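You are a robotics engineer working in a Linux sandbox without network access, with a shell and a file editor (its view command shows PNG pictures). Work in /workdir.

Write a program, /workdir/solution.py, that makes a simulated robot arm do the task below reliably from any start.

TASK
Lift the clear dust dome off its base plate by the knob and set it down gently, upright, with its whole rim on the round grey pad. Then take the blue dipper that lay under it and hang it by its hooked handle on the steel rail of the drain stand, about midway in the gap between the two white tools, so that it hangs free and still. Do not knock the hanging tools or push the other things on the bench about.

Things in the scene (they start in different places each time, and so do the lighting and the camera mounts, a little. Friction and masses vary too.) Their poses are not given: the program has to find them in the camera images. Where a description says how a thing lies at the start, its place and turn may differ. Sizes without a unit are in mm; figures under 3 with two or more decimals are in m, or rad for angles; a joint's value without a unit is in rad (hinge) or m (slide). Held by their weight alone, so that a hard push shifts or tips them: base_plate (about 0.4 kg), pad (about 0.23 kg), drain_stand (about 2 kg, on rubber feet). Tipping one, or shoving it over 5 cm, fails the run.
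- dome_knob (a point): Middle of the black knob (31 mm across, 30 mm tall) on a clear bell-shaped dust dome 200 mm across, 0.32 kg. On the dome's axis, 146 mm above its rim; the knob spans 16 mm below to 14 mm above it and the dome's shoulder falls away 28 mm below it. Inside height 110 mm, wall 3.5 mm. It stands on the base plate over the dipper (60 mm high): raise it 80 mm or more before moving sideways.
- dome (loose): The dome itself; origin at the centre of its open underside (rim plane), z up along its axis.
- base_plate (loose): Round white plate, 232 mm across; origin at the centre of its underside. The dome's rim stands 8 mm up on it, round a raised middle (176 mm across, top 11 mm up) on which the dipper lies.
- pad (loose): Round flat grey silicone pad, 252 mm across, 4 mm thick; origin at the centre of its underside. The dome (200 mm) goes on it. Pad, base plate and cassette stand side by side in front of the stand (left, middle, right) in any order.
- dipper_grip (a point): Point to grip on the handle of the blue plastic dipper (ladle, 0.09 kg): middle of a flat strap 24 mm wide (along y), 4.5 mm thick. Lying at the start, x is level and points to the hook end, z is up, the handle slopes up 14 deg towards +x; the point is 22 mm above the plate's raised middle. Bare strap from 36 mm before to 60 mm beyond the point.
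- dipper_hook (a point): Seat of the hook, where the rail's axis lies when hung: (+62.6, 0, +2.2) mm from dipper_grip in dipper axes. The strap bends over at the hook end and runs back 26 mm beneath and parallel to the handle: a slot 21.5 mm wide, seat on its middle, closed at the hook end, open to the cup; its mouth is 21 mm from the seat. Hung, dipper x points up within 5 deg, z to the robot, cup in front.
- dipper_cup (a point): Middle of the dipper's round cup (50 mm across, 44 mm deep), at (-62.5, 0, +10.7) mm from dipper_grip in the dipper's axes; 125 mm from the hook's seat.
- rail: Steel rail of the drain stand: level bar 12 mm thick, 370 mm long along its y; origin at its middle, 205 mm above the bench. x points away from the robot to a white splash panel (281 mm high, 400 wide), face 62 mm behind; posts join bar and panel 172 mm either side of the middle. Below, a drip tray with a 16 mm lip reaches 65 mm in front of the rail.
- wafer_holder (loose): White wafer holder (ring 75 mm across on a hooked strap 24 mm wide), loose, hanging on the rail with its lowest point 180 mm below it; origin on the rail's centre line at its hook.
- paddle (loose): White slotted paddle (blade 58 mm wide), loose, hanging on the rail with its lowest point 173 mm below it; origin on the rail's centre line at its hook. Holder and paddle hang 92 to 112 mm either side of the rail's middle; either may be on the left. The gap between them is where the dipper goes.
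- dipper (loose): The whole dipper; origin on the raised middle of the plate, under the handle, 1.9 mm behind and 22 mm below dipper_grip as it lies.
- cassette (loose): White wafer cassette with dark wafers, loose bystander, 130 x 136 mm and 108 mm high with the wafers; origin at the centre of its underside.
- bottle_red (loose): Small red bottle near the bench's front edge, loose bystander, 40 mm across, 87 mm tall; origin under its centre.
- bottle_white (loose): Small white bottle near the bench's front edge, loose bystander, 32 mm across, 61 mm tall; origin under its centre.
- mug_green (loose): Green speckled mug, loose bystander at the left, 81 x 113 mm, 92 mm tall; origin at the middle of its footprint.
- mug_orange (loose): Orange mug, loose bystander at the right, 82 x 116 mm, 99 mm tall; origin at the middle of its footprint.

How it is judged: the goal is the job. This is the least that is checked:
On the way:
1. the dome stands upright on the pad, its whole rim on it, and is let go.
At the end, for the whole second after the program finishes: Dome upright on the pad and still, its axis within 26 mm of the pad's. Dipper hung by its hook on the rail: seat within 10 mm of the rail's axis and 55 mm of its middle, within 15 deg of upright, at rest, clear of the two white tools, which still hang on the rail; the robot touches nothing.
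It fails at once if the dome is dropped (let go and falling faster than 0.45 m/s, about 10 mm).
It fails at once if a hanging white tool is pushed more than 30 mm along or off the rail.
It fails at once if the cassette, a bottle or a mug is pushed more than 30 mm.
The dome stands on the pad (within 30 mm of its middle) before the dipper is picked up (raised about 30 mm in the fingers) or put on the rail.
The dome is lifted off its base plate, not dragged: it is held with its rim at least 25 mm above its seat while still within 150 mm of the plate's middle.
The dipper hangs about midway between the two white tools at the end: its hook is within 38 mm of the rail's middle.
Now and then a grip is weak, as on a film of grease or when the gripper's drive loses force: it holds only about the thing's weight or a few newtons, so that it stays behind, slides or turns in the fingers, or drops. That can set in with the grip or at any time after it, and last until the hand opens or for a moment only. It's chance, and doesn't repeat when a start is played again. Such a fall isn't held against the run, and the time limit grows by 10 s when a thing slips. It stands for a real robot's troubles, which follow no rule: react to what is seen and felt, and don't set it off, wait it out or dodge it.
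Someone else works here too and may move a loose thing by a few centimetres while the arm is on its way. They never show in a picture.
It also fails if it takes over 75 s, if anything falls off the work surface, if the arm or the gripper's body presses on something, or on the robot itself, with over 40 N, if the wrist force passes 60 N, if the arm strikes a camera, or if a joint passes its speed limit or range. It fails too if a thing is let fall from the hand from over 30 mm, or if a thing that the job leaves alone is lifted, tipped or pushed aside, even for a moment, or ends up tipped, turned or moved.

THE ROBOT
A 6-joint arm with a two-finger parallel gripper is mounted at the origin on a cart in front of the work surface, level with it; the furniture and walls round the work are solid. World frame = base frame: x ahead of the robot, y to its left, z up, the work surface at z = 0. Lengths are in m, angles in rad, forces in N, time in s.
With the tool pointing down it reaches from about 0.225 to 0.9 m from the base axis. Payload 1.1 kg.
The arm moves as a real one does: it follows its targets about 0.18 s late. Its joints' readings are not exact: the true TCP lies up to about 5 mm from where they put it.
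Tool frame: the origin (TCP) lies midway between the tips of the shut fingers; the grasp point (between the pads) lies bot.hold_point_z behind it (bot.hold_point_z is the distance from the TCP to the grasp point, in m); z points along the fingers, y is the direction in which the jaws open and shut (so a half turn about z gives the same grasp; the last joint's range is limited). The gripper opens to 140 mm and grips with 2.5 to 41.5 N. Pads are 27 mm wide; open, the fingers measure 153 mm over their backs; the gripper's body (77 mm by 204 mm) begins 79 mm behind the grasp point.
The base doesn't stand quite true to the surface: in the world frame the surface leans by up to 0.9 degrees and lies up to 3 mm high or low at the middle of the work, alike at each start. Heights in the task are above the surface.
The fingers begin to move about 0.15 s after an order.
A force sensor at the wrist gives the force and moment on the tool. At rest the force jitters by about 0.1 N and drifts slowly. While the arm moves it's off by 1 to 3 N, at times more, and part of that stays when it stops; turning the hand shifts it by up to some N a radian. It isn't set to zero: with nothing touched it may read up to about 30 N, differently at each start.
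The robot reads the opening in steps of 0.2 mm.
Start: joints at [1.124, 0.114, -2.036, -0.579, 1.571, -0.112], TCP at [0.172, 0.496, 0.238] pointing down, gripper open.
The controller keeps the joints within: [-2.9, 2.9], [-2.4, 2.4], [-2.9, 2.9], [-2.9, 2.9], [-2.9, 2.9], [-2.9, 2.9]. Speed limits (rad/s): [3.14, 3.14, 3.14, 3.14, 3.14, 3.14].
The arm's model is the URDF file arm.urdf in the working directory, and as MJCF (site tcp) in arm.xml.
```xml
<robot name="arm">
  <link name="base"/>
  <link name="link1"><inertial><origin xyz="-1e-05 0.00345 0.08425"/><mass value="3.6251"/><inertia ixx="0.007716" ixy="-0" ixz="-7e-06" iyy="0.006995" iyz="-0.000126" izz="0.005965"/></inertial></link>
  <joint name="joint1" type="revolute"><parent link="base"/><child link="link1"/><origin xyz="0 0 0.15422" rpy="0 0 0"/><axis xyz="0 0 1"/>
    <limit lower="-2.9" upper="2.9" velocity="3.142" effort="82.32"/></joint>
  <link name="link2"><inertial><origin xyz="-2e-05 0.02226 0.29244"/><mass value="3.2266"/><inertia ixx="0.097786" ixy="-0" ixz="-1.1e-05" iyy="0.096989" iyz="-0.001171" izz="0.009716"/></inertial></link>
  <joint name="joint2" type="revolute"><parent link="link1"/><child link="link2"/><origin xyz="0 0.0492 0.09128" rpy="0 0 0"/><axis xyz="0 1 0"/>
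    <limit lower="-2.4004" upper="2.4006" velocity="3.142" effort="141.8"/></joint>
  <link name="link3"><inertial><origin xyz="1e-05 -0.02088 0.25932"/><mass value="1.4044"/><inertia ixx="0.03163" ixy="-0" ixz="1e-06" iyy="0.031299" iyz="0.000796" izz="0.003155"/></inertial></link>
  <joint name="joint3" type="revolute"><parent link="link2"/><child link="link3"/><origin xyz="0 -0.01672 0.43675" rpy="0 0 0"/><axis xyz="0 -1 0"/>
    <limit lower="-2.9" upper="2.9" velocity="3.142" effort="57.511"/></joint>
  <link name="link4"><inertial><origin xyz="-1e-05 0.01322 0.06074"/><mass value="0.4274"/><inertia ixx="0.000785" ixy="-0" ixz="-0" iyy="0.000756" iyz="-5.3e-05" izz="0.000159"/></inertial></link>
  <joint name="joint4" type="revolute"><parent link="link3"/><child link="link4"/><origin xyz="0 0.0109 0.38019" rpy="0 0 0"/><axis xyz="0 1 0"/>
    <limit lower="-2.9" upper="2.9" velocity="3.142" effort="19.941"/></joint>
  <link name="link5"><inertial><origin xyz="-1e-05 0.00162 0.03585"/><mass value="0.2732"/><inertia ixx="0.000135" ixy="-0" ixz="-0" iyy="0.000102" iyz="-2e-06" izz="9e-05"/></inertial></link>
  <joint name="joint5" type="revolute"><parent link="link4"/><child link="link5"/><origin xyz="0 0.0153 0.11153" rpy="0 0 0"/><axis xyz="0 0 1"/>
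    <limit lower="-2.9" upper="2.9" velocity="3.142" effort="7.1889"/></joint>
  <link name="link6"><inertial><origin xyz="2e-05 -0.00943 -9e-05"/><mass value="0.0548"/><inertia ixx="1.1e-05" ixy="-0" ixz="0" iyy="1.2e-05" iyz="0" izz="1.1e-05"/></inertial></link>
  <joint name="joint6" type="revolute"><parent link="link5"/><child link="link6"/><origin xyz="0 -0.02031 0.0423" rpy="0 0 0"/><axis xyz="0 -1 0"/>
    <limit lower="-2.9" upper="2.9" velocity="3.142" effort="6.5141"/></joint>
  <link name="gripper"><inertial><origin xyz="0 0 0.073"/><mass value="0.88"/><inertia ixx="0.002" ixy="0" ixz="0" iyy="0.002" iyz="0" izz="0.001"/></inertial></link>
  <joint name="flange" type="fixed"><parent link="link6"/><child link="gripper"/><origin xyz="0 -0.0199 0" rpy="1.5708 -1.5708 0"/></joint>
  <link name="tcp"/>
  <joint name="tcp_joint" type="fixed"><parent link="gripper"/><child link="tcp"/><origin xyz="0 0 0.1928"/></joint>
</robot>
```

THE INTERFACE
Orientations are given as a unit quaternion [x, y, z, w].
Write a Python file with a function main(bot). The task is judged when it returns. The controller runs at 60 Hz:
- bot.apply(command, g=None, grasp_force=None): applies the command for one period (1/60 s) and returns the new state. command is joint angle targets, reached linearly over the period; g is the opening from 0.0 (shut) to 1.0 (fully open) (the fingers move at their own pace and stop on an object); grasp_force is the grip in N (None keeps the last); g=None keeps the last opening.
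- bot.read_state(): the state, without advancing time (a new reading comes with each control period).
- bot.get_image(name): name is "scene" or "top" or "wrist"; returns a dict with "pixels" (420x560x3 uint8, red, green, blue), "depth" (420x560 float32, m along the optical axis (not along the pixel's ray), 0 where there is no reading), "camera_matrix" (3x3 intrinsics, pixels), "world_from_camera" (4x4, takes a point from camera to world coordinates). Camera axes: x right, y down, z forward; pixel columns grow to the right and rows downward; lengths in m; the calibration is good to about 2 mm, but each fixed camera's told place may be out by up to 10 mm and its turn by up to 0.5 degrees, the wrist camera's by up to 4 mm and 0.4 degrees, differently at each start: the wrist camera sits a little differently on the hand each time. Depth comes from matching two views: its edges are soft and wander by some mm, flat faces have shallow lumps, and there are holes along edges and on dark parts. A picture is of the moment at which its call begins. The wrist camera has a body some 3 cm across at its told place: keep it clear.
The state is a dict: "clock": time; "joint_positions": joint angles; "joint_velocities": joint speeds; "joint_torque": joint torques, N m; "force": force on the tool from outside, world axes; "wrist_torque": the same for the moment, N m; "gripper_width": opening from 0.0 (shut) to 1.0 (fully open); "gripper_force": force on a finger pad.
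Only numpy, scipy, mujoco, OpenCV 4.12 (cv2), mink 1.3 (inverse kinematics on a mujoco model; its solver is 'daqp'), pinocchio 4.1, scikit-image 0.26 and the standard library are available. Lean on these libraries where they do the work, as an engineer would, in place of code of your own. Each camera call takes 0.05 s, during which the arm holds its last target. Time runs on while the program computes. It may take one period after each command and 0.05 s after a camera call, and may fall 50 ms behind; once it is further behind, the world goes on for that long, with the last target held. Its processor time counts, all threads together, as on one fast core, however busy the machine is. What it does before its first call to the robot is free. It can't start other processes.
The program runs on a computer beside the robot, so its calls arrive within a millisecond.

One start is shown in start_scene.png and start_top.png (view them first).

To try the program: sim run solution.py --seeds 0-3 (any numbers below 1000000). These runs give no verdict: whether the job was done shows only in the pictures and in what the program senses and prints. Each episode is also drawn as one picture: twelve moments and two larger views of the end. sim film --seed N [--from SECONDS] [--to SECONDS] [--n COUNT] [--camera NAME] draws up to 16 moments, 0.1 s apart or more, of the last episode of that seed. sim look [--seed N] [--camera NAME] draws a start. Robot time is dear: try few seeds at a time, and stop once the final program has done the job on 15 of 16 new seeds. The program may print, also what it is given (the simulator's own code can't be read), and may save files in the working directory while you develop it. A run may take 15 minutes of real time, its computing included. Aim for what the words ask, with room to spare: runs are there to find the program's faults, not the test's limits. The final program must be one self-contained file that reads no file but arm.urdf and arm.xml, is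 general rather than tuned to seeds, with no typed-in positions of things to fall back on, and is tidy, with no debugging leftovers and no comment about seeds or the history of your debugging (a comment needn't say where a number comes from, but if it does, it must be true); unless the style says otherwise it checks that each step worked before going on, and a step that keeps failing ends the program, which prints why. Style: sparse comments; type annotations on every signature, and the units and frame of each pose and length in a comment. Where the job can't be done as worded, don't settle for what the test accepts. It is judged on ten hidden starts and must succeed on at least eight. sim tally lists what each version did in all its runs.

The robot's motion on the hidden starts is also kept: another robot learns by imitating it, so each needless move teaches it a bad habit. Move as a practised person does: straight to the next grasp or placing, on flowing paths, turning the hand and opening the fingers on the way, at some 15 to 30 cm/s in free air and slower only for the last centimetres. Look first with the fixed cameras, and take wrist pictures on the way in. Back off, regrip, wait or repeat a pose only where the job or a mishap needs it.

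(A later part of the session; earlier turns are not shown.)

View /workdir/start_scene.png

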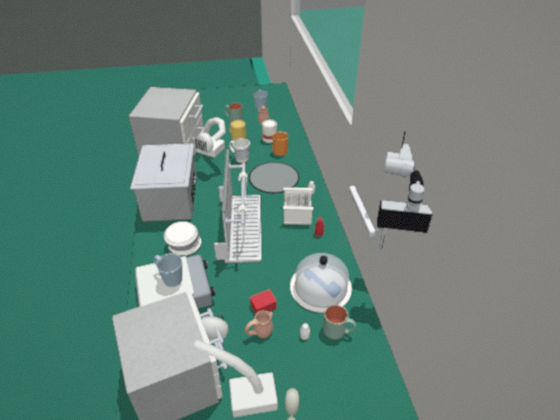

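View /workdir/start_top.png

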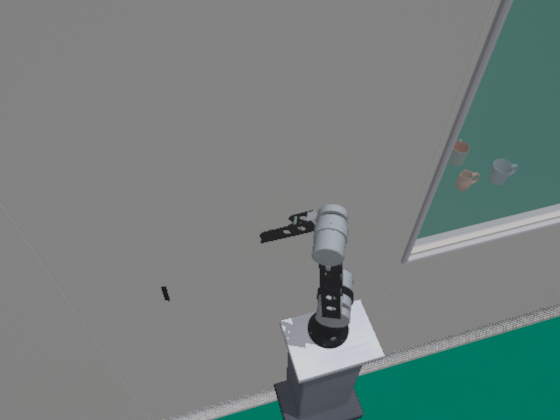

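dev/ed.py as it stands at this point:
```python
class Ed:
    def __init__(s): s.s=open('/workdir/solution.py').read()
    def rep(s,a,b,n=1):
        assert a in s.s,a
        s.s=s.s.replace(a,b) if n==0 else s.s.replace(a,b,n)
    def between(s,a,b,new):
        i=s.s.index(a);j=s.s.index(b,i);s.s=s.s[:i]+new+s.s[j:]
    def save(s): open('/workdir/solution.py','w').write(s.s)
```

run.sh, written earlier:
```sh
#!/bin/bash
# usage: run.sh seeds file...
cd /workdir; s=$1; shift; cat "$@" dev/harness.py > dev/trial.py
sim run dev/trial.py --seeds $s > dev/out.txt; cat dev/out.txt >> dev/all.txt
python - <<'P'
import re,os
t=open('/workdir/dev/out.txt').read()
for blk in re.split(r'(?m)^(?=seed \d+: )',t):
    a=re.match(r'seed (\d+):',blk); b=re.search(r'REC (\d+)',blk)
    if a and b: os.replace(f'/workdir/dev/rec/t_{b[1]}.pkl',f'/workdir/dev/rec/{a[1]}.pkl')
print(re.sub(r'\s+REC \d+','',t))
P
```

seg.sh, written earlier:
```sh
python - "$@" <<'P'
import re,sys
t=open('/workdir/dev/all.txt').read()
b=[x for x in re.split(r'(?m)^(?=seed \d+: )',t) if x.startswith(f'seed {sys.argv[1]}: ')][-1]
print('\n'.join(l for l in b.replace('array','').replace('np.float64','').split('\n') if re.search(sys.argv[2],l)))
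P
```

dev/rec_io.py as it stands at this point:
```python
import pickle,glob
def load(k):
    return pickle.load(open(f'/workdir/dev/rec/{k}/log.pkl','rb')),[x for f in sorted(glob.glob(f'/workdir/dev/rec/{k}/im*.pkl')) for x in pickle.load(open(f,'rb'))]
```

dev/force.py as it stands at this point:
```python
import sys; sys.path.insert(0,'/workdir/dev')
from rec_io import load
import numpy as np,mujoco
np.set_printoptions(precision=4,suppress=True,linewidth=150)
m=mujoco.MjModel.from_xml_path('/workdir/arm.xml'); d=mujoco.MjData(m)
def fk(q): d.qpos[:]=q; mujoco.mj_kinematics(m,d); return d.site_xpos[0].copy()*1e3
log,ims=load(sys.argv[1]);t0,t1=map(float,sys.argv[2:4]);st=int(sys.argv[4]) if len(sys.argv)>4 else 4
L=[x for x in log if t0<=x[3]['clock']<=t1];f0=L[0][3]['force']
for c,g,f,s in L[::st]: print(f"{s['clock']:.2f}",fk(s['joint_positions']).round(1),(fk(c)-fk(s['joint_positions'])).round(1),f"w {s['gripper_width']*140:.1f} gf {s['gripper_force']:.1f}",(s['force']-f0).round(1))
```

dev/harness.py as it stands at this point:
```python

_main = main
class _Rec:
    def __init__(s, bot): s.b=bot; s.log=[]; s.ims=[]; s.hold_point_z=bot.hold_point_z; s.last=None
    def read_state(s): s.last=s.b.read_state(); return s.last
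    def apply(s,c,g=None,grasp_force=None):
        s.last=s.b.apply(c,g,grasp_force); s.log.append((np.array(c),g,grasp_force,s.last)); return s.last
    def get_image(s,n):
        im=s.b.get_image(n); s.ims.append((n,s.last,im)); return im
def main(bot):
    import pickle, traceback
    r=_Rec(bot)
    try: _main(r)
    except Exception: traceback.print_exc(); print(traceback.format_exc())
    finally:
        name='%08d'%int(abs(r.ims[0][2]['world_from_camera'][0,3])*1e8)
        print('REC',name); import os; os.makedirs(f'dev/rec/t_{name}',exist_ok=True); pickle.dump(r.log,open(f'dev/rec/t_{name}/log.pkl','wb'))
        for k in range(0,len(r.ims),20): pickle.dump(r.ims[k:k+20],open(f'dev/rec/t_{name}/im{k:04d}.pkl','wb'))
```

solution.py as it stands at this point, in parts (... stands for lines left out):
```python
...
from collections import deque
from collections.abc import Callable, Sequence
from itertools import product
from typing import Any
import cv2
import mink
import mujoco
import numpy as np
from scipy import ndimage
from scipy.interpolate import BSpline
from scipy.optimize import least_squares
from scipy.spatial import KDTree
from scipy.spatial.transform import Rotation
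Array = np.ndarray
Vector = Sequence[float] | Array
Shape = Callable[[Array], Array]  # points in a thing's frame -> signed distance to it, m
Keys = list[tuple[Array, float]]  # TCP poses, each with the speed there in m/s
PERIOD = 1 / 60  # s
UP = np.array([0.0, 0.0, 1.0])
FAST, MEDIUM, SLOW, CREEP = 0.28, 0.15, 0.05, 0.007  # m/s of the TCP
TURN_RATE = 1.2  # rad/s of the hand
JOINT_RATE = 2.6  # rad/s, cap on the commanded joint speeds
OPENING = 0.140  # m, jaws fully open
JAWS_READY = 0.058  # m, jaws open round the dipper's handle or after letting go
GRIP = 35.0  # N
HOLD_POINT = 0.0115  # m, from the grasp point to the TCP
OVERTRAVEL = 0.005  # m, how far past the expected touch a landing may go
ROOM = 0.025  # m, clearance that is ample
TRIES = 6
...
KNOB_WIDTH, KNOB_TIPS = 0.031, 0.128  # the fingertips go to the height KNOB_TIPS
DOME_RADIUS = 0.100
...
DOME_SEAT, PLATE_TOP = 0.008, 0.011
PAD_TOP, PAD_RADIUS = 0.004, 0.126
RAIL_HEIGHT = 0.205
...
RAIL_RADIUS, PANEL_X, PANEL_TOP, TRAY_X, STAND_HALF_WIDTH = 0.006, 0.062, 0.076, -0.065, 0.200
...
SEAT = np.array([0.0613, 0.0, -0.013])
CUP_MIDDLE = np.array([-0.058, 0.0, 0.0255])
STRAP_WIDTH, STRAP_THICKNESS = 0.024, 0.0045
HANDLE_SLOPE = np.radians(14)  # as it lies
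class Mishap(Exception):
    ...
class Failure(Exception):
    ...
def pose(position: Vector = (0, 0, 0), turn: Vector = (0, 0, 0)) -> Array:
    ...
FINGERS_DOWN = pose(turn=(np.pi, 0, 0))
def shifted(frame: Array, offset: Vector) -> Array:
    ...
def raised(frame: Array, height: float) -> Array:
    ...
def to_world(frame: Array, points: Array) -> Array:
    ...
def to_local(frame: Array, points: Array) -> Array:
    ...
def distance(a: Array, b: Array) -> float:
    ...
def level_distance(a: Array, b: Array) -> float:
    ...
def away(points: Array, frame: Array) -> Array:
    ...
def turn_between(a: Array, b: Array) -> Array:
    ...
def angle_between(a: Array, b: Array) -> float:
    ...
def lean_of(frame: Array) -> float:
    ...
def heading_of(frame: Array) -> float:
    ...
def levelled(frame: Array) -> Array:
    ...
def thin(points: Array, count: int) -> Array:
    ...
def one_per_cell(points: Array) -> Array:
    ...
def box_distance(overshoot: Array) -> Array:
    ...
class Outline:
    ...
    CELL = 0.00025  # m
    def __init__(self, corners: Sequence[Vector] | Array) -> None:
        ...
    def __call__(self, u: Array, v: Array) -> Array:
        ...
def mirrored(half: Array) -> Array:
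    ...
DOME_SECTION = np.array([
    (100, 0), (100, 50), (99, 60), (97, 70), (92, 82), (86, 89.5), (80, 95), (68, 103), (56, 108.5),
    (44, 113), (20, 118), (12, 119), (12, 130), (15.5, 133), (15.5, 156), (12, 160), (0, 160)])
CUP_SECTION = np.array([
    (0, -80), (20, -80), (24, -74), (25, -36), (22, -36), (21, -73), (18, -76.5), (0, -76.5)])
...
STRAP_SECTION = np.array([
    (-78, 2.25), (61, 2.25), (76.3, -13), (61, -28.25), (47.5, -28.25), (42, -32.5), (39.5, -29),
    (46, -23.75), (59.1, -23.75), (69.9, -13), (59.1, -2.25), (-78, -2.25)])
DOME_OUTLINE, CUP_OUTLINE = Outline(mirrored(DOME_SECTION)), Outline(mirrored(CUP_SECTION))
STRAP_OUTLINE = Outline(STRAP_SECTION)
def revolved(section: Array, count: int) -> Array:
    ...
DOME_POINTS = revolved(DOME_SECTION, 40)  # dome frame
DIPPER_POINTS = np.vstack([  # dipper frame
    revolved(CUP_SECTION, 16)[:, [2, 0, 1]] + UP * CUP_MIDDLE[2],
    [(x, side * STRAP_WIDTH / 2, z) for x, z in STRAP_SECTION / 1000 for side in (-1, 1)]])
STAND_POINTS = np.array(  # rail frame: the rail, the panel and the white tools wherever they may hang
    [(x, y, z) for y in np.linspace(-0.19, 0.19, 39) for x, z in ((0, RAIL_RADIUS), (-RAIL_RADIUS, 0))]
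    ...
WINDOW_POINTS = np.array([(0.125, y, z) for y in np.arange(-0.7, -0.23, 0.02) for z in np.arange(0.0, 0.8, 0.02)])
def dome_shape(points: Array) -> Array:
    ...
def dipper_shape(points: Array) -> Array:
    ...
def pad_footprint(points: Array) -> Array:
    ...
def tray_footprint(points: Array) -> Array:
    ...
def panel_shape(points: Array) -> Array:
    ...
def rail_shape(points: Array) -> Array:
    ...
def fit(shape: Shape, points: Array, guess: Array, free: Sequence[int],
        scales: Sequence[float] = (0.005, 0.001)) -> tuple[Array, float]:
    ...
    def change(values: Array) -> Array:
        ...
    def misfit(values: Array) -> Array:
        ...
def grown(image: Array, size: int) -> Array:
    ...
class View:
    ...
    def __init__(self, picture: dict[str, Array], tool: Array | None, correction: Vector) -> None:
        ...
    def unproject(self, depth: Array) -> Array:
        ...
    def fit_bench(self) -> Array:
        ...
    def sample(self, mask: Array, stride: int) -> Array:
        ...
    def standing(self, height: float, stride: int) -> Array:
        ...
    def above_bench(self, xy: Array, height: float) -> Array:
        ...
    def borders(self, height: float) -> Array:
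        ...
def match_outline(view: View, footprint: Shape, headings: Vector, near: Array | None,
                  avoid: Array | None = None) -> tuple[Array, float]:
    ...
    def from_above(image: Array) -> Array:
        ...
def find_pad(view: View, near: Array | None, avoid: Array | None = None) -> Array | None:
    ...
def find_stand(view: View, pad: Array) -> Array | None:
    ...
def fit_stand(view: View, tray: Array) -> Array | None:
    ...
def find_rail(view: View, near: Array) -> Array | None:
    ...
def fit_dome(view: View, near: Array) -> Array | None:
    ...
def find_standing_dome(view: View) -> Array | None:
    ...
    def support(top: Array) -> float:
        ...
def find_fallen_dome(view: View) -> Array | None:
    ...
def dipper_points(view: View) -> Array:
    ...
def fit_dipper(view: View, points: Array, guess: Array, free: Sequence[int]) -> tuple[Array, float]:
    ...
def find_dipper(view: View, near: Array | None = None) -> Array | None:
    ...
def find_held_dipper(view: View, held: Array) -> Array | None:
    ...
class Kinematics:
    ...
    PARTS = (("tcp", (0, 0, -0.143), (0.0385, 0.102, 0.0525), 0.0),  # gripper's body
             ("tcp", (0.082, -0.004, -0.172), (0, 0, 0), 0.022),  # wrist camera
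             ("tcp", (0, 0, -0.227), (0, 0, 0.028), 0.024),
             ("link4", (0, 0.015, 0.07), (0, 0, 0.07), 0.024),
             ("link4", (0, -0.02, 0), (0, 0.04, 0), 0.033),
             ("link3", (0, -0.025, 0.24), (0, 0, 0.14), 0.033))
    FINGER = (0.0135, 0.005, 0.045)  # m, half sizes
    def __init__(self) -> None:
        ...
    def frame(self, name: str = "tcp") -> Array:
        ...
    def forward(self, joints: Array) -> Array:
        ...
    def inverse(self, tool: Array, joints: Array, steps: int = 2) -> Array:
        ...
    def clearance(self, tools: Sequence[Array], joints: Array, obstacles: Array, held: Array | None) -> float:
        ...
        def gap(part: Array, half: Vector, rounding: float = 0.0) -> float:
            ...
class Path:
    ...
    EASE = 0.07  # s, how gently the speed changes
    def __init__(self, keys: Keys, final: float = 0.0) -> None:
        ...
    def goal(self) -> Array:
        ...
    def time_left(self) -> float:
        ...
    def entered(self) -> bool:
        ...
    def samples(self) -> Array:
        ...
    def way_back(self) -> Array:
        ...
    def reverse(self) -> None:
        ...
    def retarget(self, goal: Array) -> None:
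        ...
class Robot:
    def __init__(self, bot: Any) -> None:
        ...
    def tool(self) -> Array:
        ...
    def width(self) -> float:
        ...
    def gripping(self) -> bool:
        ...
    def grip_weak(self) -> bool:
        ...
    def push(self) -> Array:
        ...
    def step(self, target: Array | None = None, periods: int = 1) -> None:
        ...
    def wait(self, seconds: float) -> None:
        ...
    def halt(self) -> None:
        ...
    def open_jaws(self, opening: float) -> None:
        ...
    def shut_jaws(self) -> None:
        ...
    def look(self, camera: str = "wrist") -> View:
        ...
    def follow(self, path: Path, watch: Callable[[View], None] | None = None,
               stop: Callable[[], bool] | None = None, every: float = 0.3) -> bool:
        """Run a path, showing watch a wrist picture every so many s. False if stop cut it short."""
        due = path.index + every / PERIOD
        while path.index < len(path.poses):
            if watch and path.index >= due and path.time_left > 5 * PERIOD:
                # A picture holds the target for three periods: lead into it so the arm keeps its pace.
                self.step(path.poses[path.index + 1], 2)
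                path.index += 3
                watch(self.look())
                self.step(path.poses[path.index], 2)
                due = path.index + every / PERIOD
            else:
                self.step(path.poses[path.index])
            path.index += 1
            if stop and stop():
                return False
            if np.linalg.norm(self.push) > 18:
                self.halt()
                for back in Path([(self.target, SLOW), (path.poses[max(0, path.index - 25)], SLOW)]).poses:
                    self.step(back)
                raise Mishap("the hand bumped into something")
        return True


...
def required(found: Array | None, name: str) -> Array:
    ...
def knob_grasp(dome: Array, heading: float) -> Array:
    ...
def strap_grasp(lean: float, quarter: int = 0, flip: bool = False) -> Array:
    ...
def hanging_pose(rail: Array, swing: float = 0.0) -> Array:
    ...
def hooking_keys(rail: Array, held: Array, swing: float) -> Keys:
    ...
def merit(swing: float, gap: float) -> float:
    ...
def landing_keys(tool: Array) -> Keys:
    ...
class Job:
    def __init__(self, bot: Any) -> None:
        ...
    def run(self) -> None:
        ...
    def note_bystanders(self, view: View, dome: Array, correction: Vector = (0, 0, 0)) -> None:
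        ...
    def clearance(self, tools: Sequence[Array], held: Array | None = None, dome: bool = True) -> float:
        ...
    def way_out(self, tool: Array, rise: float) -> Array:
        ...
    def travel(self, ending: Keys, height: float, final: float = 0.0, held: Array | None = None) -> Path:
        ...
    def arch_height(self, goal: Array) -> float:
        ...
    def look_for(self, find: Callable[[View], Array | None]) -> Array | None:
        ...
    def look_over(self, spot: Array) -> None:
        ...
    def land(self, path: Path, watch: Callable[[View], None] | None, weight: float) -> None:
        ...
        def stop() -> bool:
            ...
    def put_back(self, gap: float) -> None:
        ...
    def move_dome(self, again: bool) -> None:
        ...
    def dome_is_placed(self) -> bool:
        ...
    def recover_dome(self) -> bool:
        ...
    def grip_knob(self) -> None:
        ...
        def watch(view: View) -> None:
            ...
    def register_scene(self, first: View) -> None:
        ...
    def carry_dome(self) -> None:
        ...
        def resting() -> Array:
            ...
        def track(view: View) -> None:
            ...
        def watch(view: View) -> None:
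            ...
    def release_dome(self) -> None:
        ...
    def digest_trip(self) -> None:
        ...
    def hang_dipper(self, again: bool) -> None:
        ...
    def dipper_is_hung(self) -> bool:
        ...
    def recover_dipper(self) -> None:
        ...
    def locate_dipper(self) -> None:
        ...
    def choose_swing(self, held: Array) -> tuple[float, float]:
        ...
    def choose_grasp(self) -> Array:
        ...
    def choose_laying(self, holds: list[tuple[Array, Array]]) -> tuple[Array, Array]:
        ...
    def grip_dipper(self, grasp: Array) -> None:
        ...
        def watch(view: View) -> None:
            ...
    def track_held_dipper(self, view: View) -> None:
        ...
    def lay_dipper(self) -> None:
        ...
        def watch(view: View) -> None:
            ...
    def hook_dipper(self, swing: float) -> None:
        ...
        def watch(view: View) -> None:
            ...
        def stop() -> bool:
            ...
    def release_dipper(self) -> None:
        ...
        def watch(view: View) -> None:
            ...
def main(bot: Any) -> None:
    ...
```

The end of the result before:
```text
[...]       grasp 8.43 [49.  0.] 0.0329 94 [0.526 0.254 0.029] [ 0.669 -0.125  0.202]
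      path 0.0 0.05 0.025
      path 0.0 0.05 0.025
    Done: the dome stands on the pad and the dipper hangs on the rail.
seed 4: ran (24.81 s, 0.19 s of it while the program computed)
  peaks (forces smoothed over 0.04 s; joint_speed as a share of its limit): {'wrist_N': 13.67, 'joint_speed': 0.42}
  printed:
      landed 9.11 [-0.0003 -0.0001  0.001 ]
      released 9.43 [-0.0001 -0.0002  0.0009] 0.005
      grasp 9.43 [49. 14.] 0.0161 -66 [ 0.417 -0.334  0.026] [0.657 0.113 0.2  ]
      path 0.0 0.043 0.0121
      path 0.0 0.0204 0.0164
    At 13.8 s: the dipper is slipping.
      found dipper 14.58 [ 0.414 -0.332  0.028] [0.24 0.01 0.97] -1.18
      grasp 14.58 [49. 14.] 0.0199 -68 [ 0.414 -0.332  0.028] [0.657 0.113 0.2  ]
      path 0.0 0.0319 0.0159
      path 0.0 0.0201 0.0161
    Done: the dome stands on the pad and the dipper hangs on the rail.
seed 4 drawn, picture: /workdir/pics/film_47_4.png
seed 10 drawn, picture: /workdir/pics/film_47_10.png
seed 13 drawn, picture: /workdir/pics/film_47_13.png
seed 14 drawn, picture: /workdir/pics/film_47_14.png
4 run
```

```bash
cd /workdir; cat > dev/prof.py <<'E'
import sys; sys.path.insert(0,'/workdir/dev')
from rec_io import load
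import numpy as np,mujoco,cv2
m=mujoco.MjModel.from_xml_path('/workdir/arm.xml'); d=mujoco.MjData(m)
def fk(q): d.qpos[:]=q; mujoco.mj_kinematics(m,d); return d.site_xpos[0].copy()
o=[]
for k in sys.argv[1:]:
    log,_=load(k);t=np.array([x[3]['clock'] for x in log]);P=np.array([fk(x[3]['joint_positions']) for x in log]);v=np.r_[0,np.linalg.norm(np.diff(P,axis=0),axis=1)/np.diff(t)];w=np.array([x[3]['gripper_width'] for x in log])
    im=np.full((330,1800,3),255,np.uint8);sx=1150/max(25,t[-1])
    for y in(0,.1,.2,.3): cv2.line(im,(0,int(320-y*900)),(1150,int(320-y*900)),(210,210,210))
    for s in range(0,int(t[-1])+1,2): cv2.putText(im,str(s),(int(s*sx),15),0,.4,(0,0,0))
    pl=lambda x,y,c:cv2.polylines(im,[np.c_[x,y].astype(np.int32)],0,c,1,cv2.LINE_AA)
    pl(t*sx,320-v*900,(0,0,255));pl(t*sx,320-P[:,2]*900,(255,0,0));pl(t*sx,320-w*.14*900,(0,160,0))
    pl(1480-P[:,1]*600,320-P[:,2]*600,(255,0,0));pl(1480-P[:,1]*600,330-P[:,0]*450,(150,150,150));o.append(im)
cv2.imwrite('/workdir/dev/v.png',np.vstack(o))
E
python dev/prof.py 10 13 14 4; bash dev/seg.sh 10 hung;  bash dev/seg.sh 14 hung
```

View /workdir/dev/v.png

```text
      hung 17.9 True [ 0.0001  0.0018 -0.0002] -14.0
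      hung 18.12 True [ 0.0001 -0.0001 -0.0002] -3.5
      hung 18.33 True [-0.      0.0007 -0.0003] 9.9
      hung 18.55 True [ 0.      0.0011 -0.0002] -6.7
      hung 18.77 True [ 0.0003  0.0004 -0.0001] -7.2
      hung 18.92 True [ 0.0002  0.0012 -0.0001] 3.2
      hung 19.07 True [ 0.0001  0.001  -0.0003] 5.1
      hung 19.22 True [ 0.0001 -0.0003 -0.0002] -1.9
      hung 19.37 True [-0.0001  0.0019 -0.0001] -6.6
      hung 19.52 True [-0.0001 -0.0001 -0.0002] -3.0
      hung 19.67 True [-0.0001  0.002  -0.0001] 1.2
      hung 19.82 True [ 0.     -0.0036 -0.0002] 0.5
      hung 19.97 True [ 0.0003  0.0007 -0.0001] -1.7
      hung 20.12 True [-0.0001  0.0008 -0.0003] -1.9
      hung 20.27 True [ 0.      0.0024 -0.0001] -1.9
      hung 20.42 True [ 0.0002  0.001  -0.0002] -1.6
      hung 18.25 True [-0.0001 -0.0008 -0.0008] -1.1
      hung 18.47 True [-0.0001  0.0003 -0.0009] -0.9
      hung 18.68 True [-0.0003  0.0011 -0.001 ] -1.2
      hung 18.9 True [-0.0003  0.0006 -0.0008] -1.2
      hung 19.12 True [-0.0004  0.     -0.0009] -1.2
      hung 19.25 True [-0.0003  0.0017 -0.0011] -1.1
```

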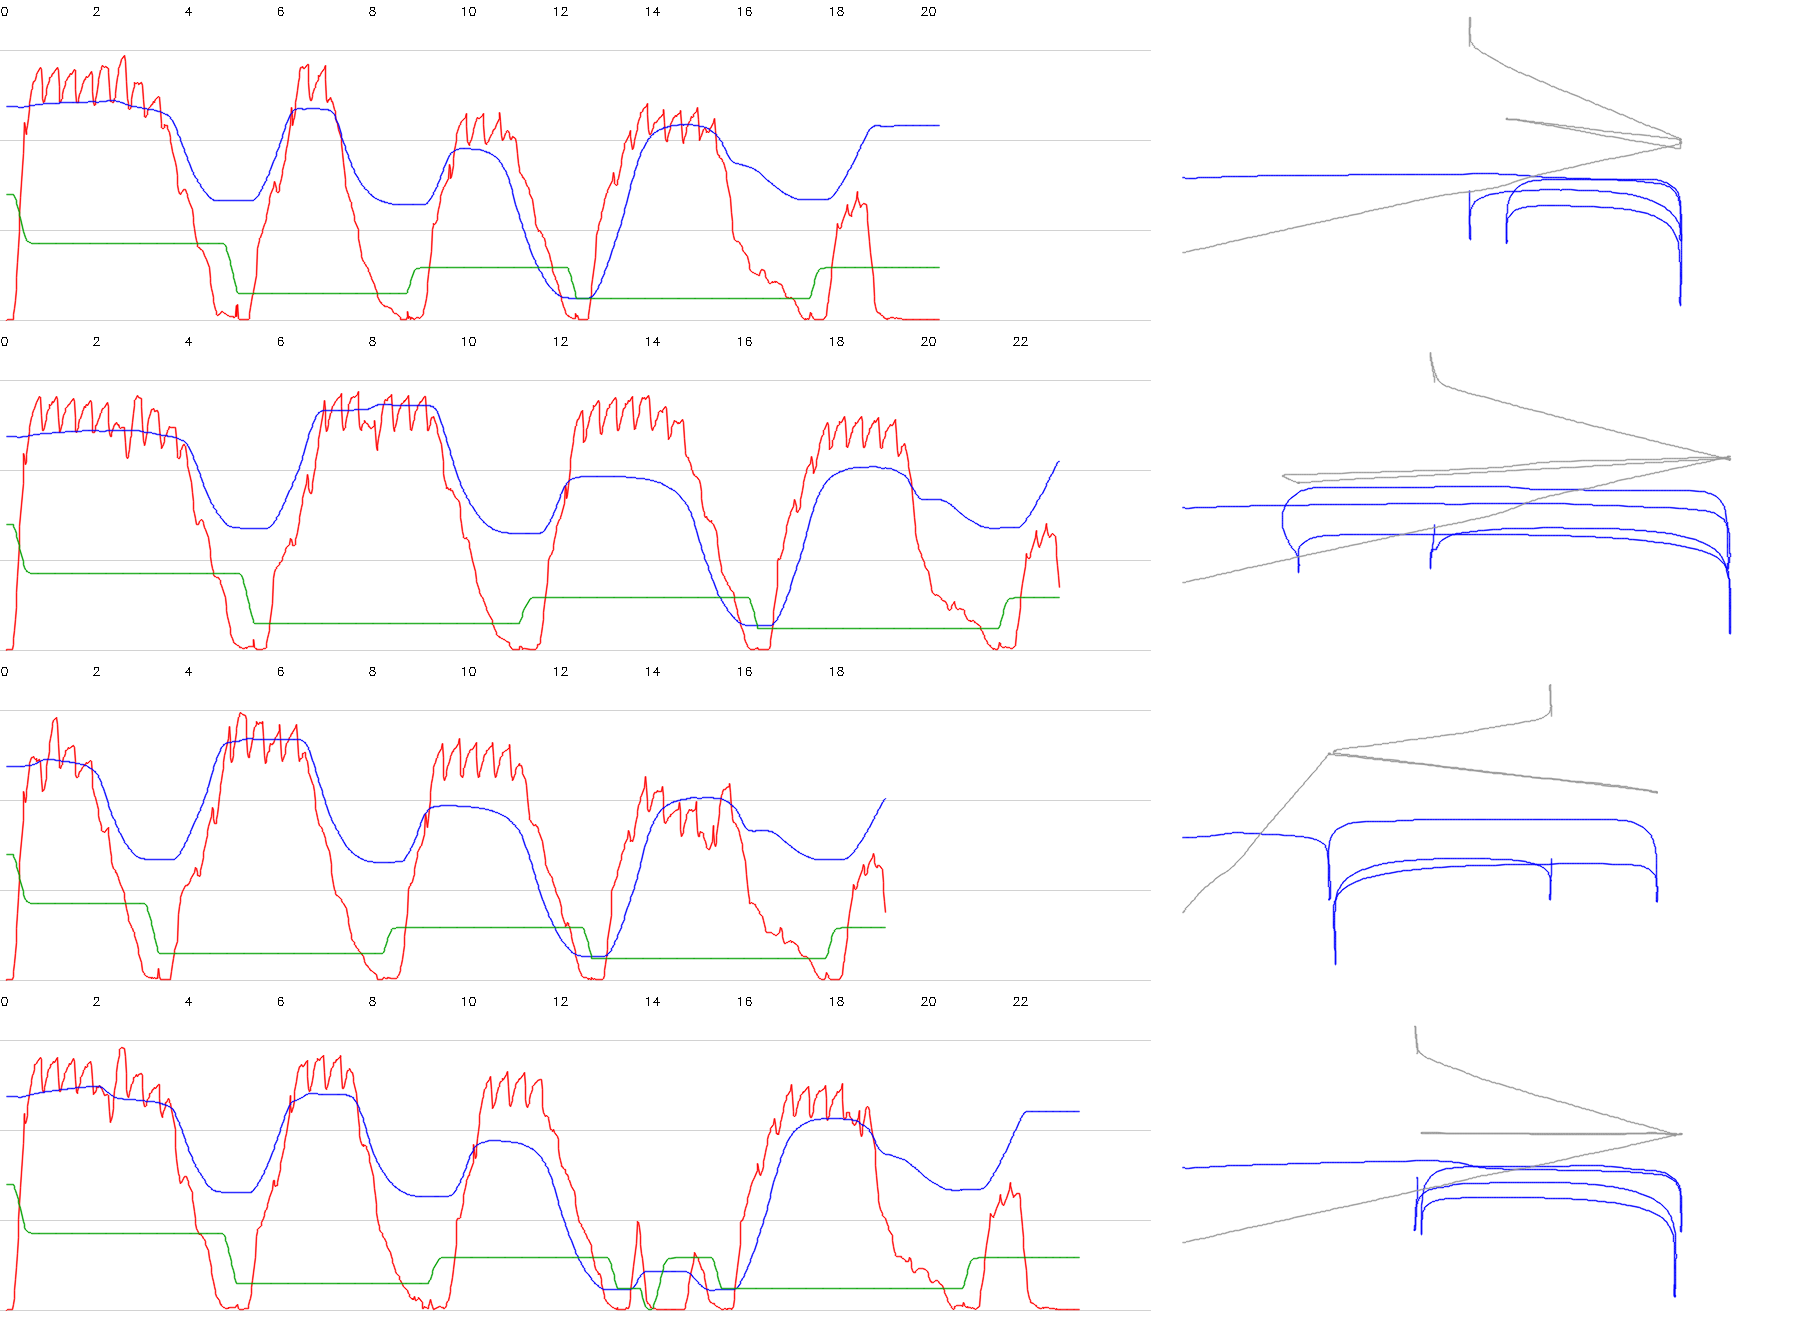

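```bash
cd /workdir; python - <<'E'
import sys; sys.path.insert(0,'dev')
from ed import Ed
e=Ed()
e.rep('''                self.step(path.poses[path.index + 1], 2)
                path.index += 3
                watch(self.look())
                self.step(path.poses[path.index], 2)
''','''                self.step(path.poses[path.index + 1:path.index + 3].mean(axis=0), 2)
                path.index += 4
                watch(self.look())
                self.step(path.poses[path.index], 2)
''')
e.save()
s=open('dev/harness.py').read()
s=s.replace("""        s.last=s.b.apply(c,g,grasp_force);""","""        I=globals().get('INJECT')
        if I:
            if g==0 and s.g!=0:
                s.n+=1; s.t0=s.last['clock']; s.delay=np.random.default_rng().uniform(*I[1])
            s.g=g; s.on=s.on and g==0
            if g==0 and not s.done and (s.last['gripper_width']*140<27)==(I[0]=='dipper') and s.last['clock']-s.t0>s.delay:
                s.done=s.on=True; s.t1=s.last['clock']; print('  INJECT at',round(s.t1,2))
            if s.on:
                grasp_force=2.5
                if I[2] and s.last['clock']-s.t1<I[2]: g=s.w+.012
            else: s.w=s.last['gripper_width']
        s.last=s.b.apply(c,g,grasp_force);""").replace("s.last=None","s.last=None; s.g=1; s.n=0; s.done=s.on=False")
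open('dev/harness.py','w').write(s)
E
echo "INJECT=('dome',(1.4,2.6),0)" > dev/inj.py; dev/run.sh 1,7 solution.py dev/inj.py; echo "INJECT=('dipper',(1.2,3.0),0)" > dev/inj.py; dev/run.sh 8,9 solution.py dev/inj.py
```

```text
seed 1: ran (20.06 s, 0.07 s of it while the program computed)
  peaks (forces smoothed over 0.04 s; joint_speed as a share of its limit): {'wrist_N': 4.47, 'joint_speed': 0.46}
  printed:
      INJECT at 4.56
      landed 7.81 [-0.0004  0.0002  0.0012]
      released 8.12 [-0.0004  0.0003  0.0011] 0.015
      grasp 8.12 [54.  0.] 0.0269 -73 [0.49  0.333 0.03 ] [ 0.665 -0.075  0.202]
      path 0.0 0.0453 0.025
      path 0.0 0.05 0.0229
    Done: the dome stands on the pad and the dipper hangs on the rail.
seed 7: ran (17.95 s, 0.1 s of it while the program computed)
  peaks (forces smoothed over 0.04 s; joint_speed as a share of its limit): {'wrist_N': 4.46, 'joint_speed': 0.74}
  printed:
      INJECT at 5.62
      landed 7.22 [-0.0011  0.0001  0.0012]
      released 7.53 [-0.001   0.0004  0.0012] 0.012
      grasp 7.53 [54.  0.] 0.0221 20 [0.468 0.037 0.031] [ 0.682 -0.019  0.203]
      path 0.0 0.022 0.0181
      path 0.0 0.0218 0.0181
    Done: the dome stands on the pad and the dipper hangs on the rail.
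seed 1 drawn, picture: /workdir/pics/film_49_1.png
seed 7 drawn, picture: /workdir/pics/film_49_7.png
2 run

seed 8: ran (14.63 s, 0.25 s of it while the program computed)
  peaks (forces smoothed over 0.04 s; joint_speed as a share of its limit): {'wrist_N': 4.9, 'joint_speed': 0.41}; upsets: ['pad was moved 16 mm at 5.6 s']
  printed:
      landed 7.16 [0.0004 0.0003 0.0016]
      released 7.47 [ 0.0006 -0.0001  0.0005] 0.005
      grasp 7.47 [54.  7.] 0.0251 -2 [0.474 0.294 0.03 ] [0.659 0.023 0.205]
      path 0.0 0.0412 0.025
      path 0.0 0.0388 0.0211
      INJECT at 11.96
    At 12.2 s: the dipper is slipping.
      laying 12.39 [0.57 0.   0.82] [-1.   -0.    0.09] [-0.87  0.02 -0.5 ]
      path 0.0 -0.0032 0.0166
      path 0.04 -0.0028 0.0166
      path 0.08 -0.0034 0.0166
      path 0.13 -0.0023 0.0166
    At 12.4 s: there is no clear way for the arm.
      laying 12.59 [0.57 0.   0.82] [-1.   -0.    0.07] [-0.86  0.02 -0.52]
      path 0.0 -0.005 0.0174
      path 0.04 0.0001 0.0174
      path 0.08 -0.0045 0.0174
      path 0.13 0.0001 0.0174
    At 12.6 s: there is no clear way for the arm.
      laying 12.79 [0.57 0.   0.82] [-1.   -0.    0.07] [-0.86  0.02 -0.52]
      path 0.0 -0.0051 0.0176
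      path 0.04 0.0002 0.0176
      path 0.08 -0.0044 0.0176
      path 0.13 0.0002 0.0176
    At 12.8 s: there is no clear way for the arm.
      laying 12.99 [0.57 0.   0.82] [-1.   -0.    0.07] [-0.86  0.02 -0.52]
      path 0.0 -0.0043 0.0176
      path 0.04 0.0001 0.0176
      path 0.08 -0.0044 0.0176
      path 0.13 0.0002 0.0176
    At 13.0 s: there is no clear way for the arm.
      laying 13.19 [0.57 0.   0.82] [-1.   -0.    0.07] [-0.86  0.02 -0.52]
      path 0.0 -0.0051 0.0174
      path 0.04 0.0 0.0174
      path 0.08 -0.0045 0.0174
      path 0.13 0.0001 0.0174
    At 13.2 s: there is no clear way for the arm.
    Stopped: could not hang the dipper in 6 tries.
seed 9: ran (27.5 s, 0.13 s of it while the program computed)
  peaks (forces smoothed over 0.04 s; joint_speed as a share of its limit): {'wrist_N': 8.87, 'joint_speed': 0.52}; upsets: ['pad was moved 22 mm at 6.0 s']
  printed:
      landed 7.57 [-0.0001 -0.0001  0.0015]
      released 7.88 [ 0.0004 -0.      0.0011] 0.004
      grasp 7.88 [49.  0.] 0.0329 -27 [0.471 0.035 0.031] [0.704 0.033 0.204]
      path 0.0 0.0468 0.025
      path 0.0 -0.0183 -0.0223
      INJECT at 12.28
    At 12.7 s: the dipper is slipping.
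      laying 12.88 [0.57 0.   0.82] [-1.   -0.    0.09] [-0.52  0.69 -0.5 ]
      path 0.0 -0.0233 -0.0643
      found dipper 17.0 [0.469 0.028 0.092] [ 0.99 -0.09 -0.07] 1.01
      grasp 17.0 [49.  0.] 0.0258 58 [0.469 0.028 0.092] [0.704 0.033 0.204]
      path 0.0 0.0037 -0.0003
      path 0.0 -0.0449 -0.0109
      path 0.04 -0.0252 -0.0109
      path 0.08 -0.0069 -0.0109
    Done: the dome stands on the pad and the dipper hangs on the rail.
seed 8 drawn, picture: /workdir/pics/film_51_8.png
seed 9 drawn, picture: /workdir/pics/film_51_9.png
2 run
```

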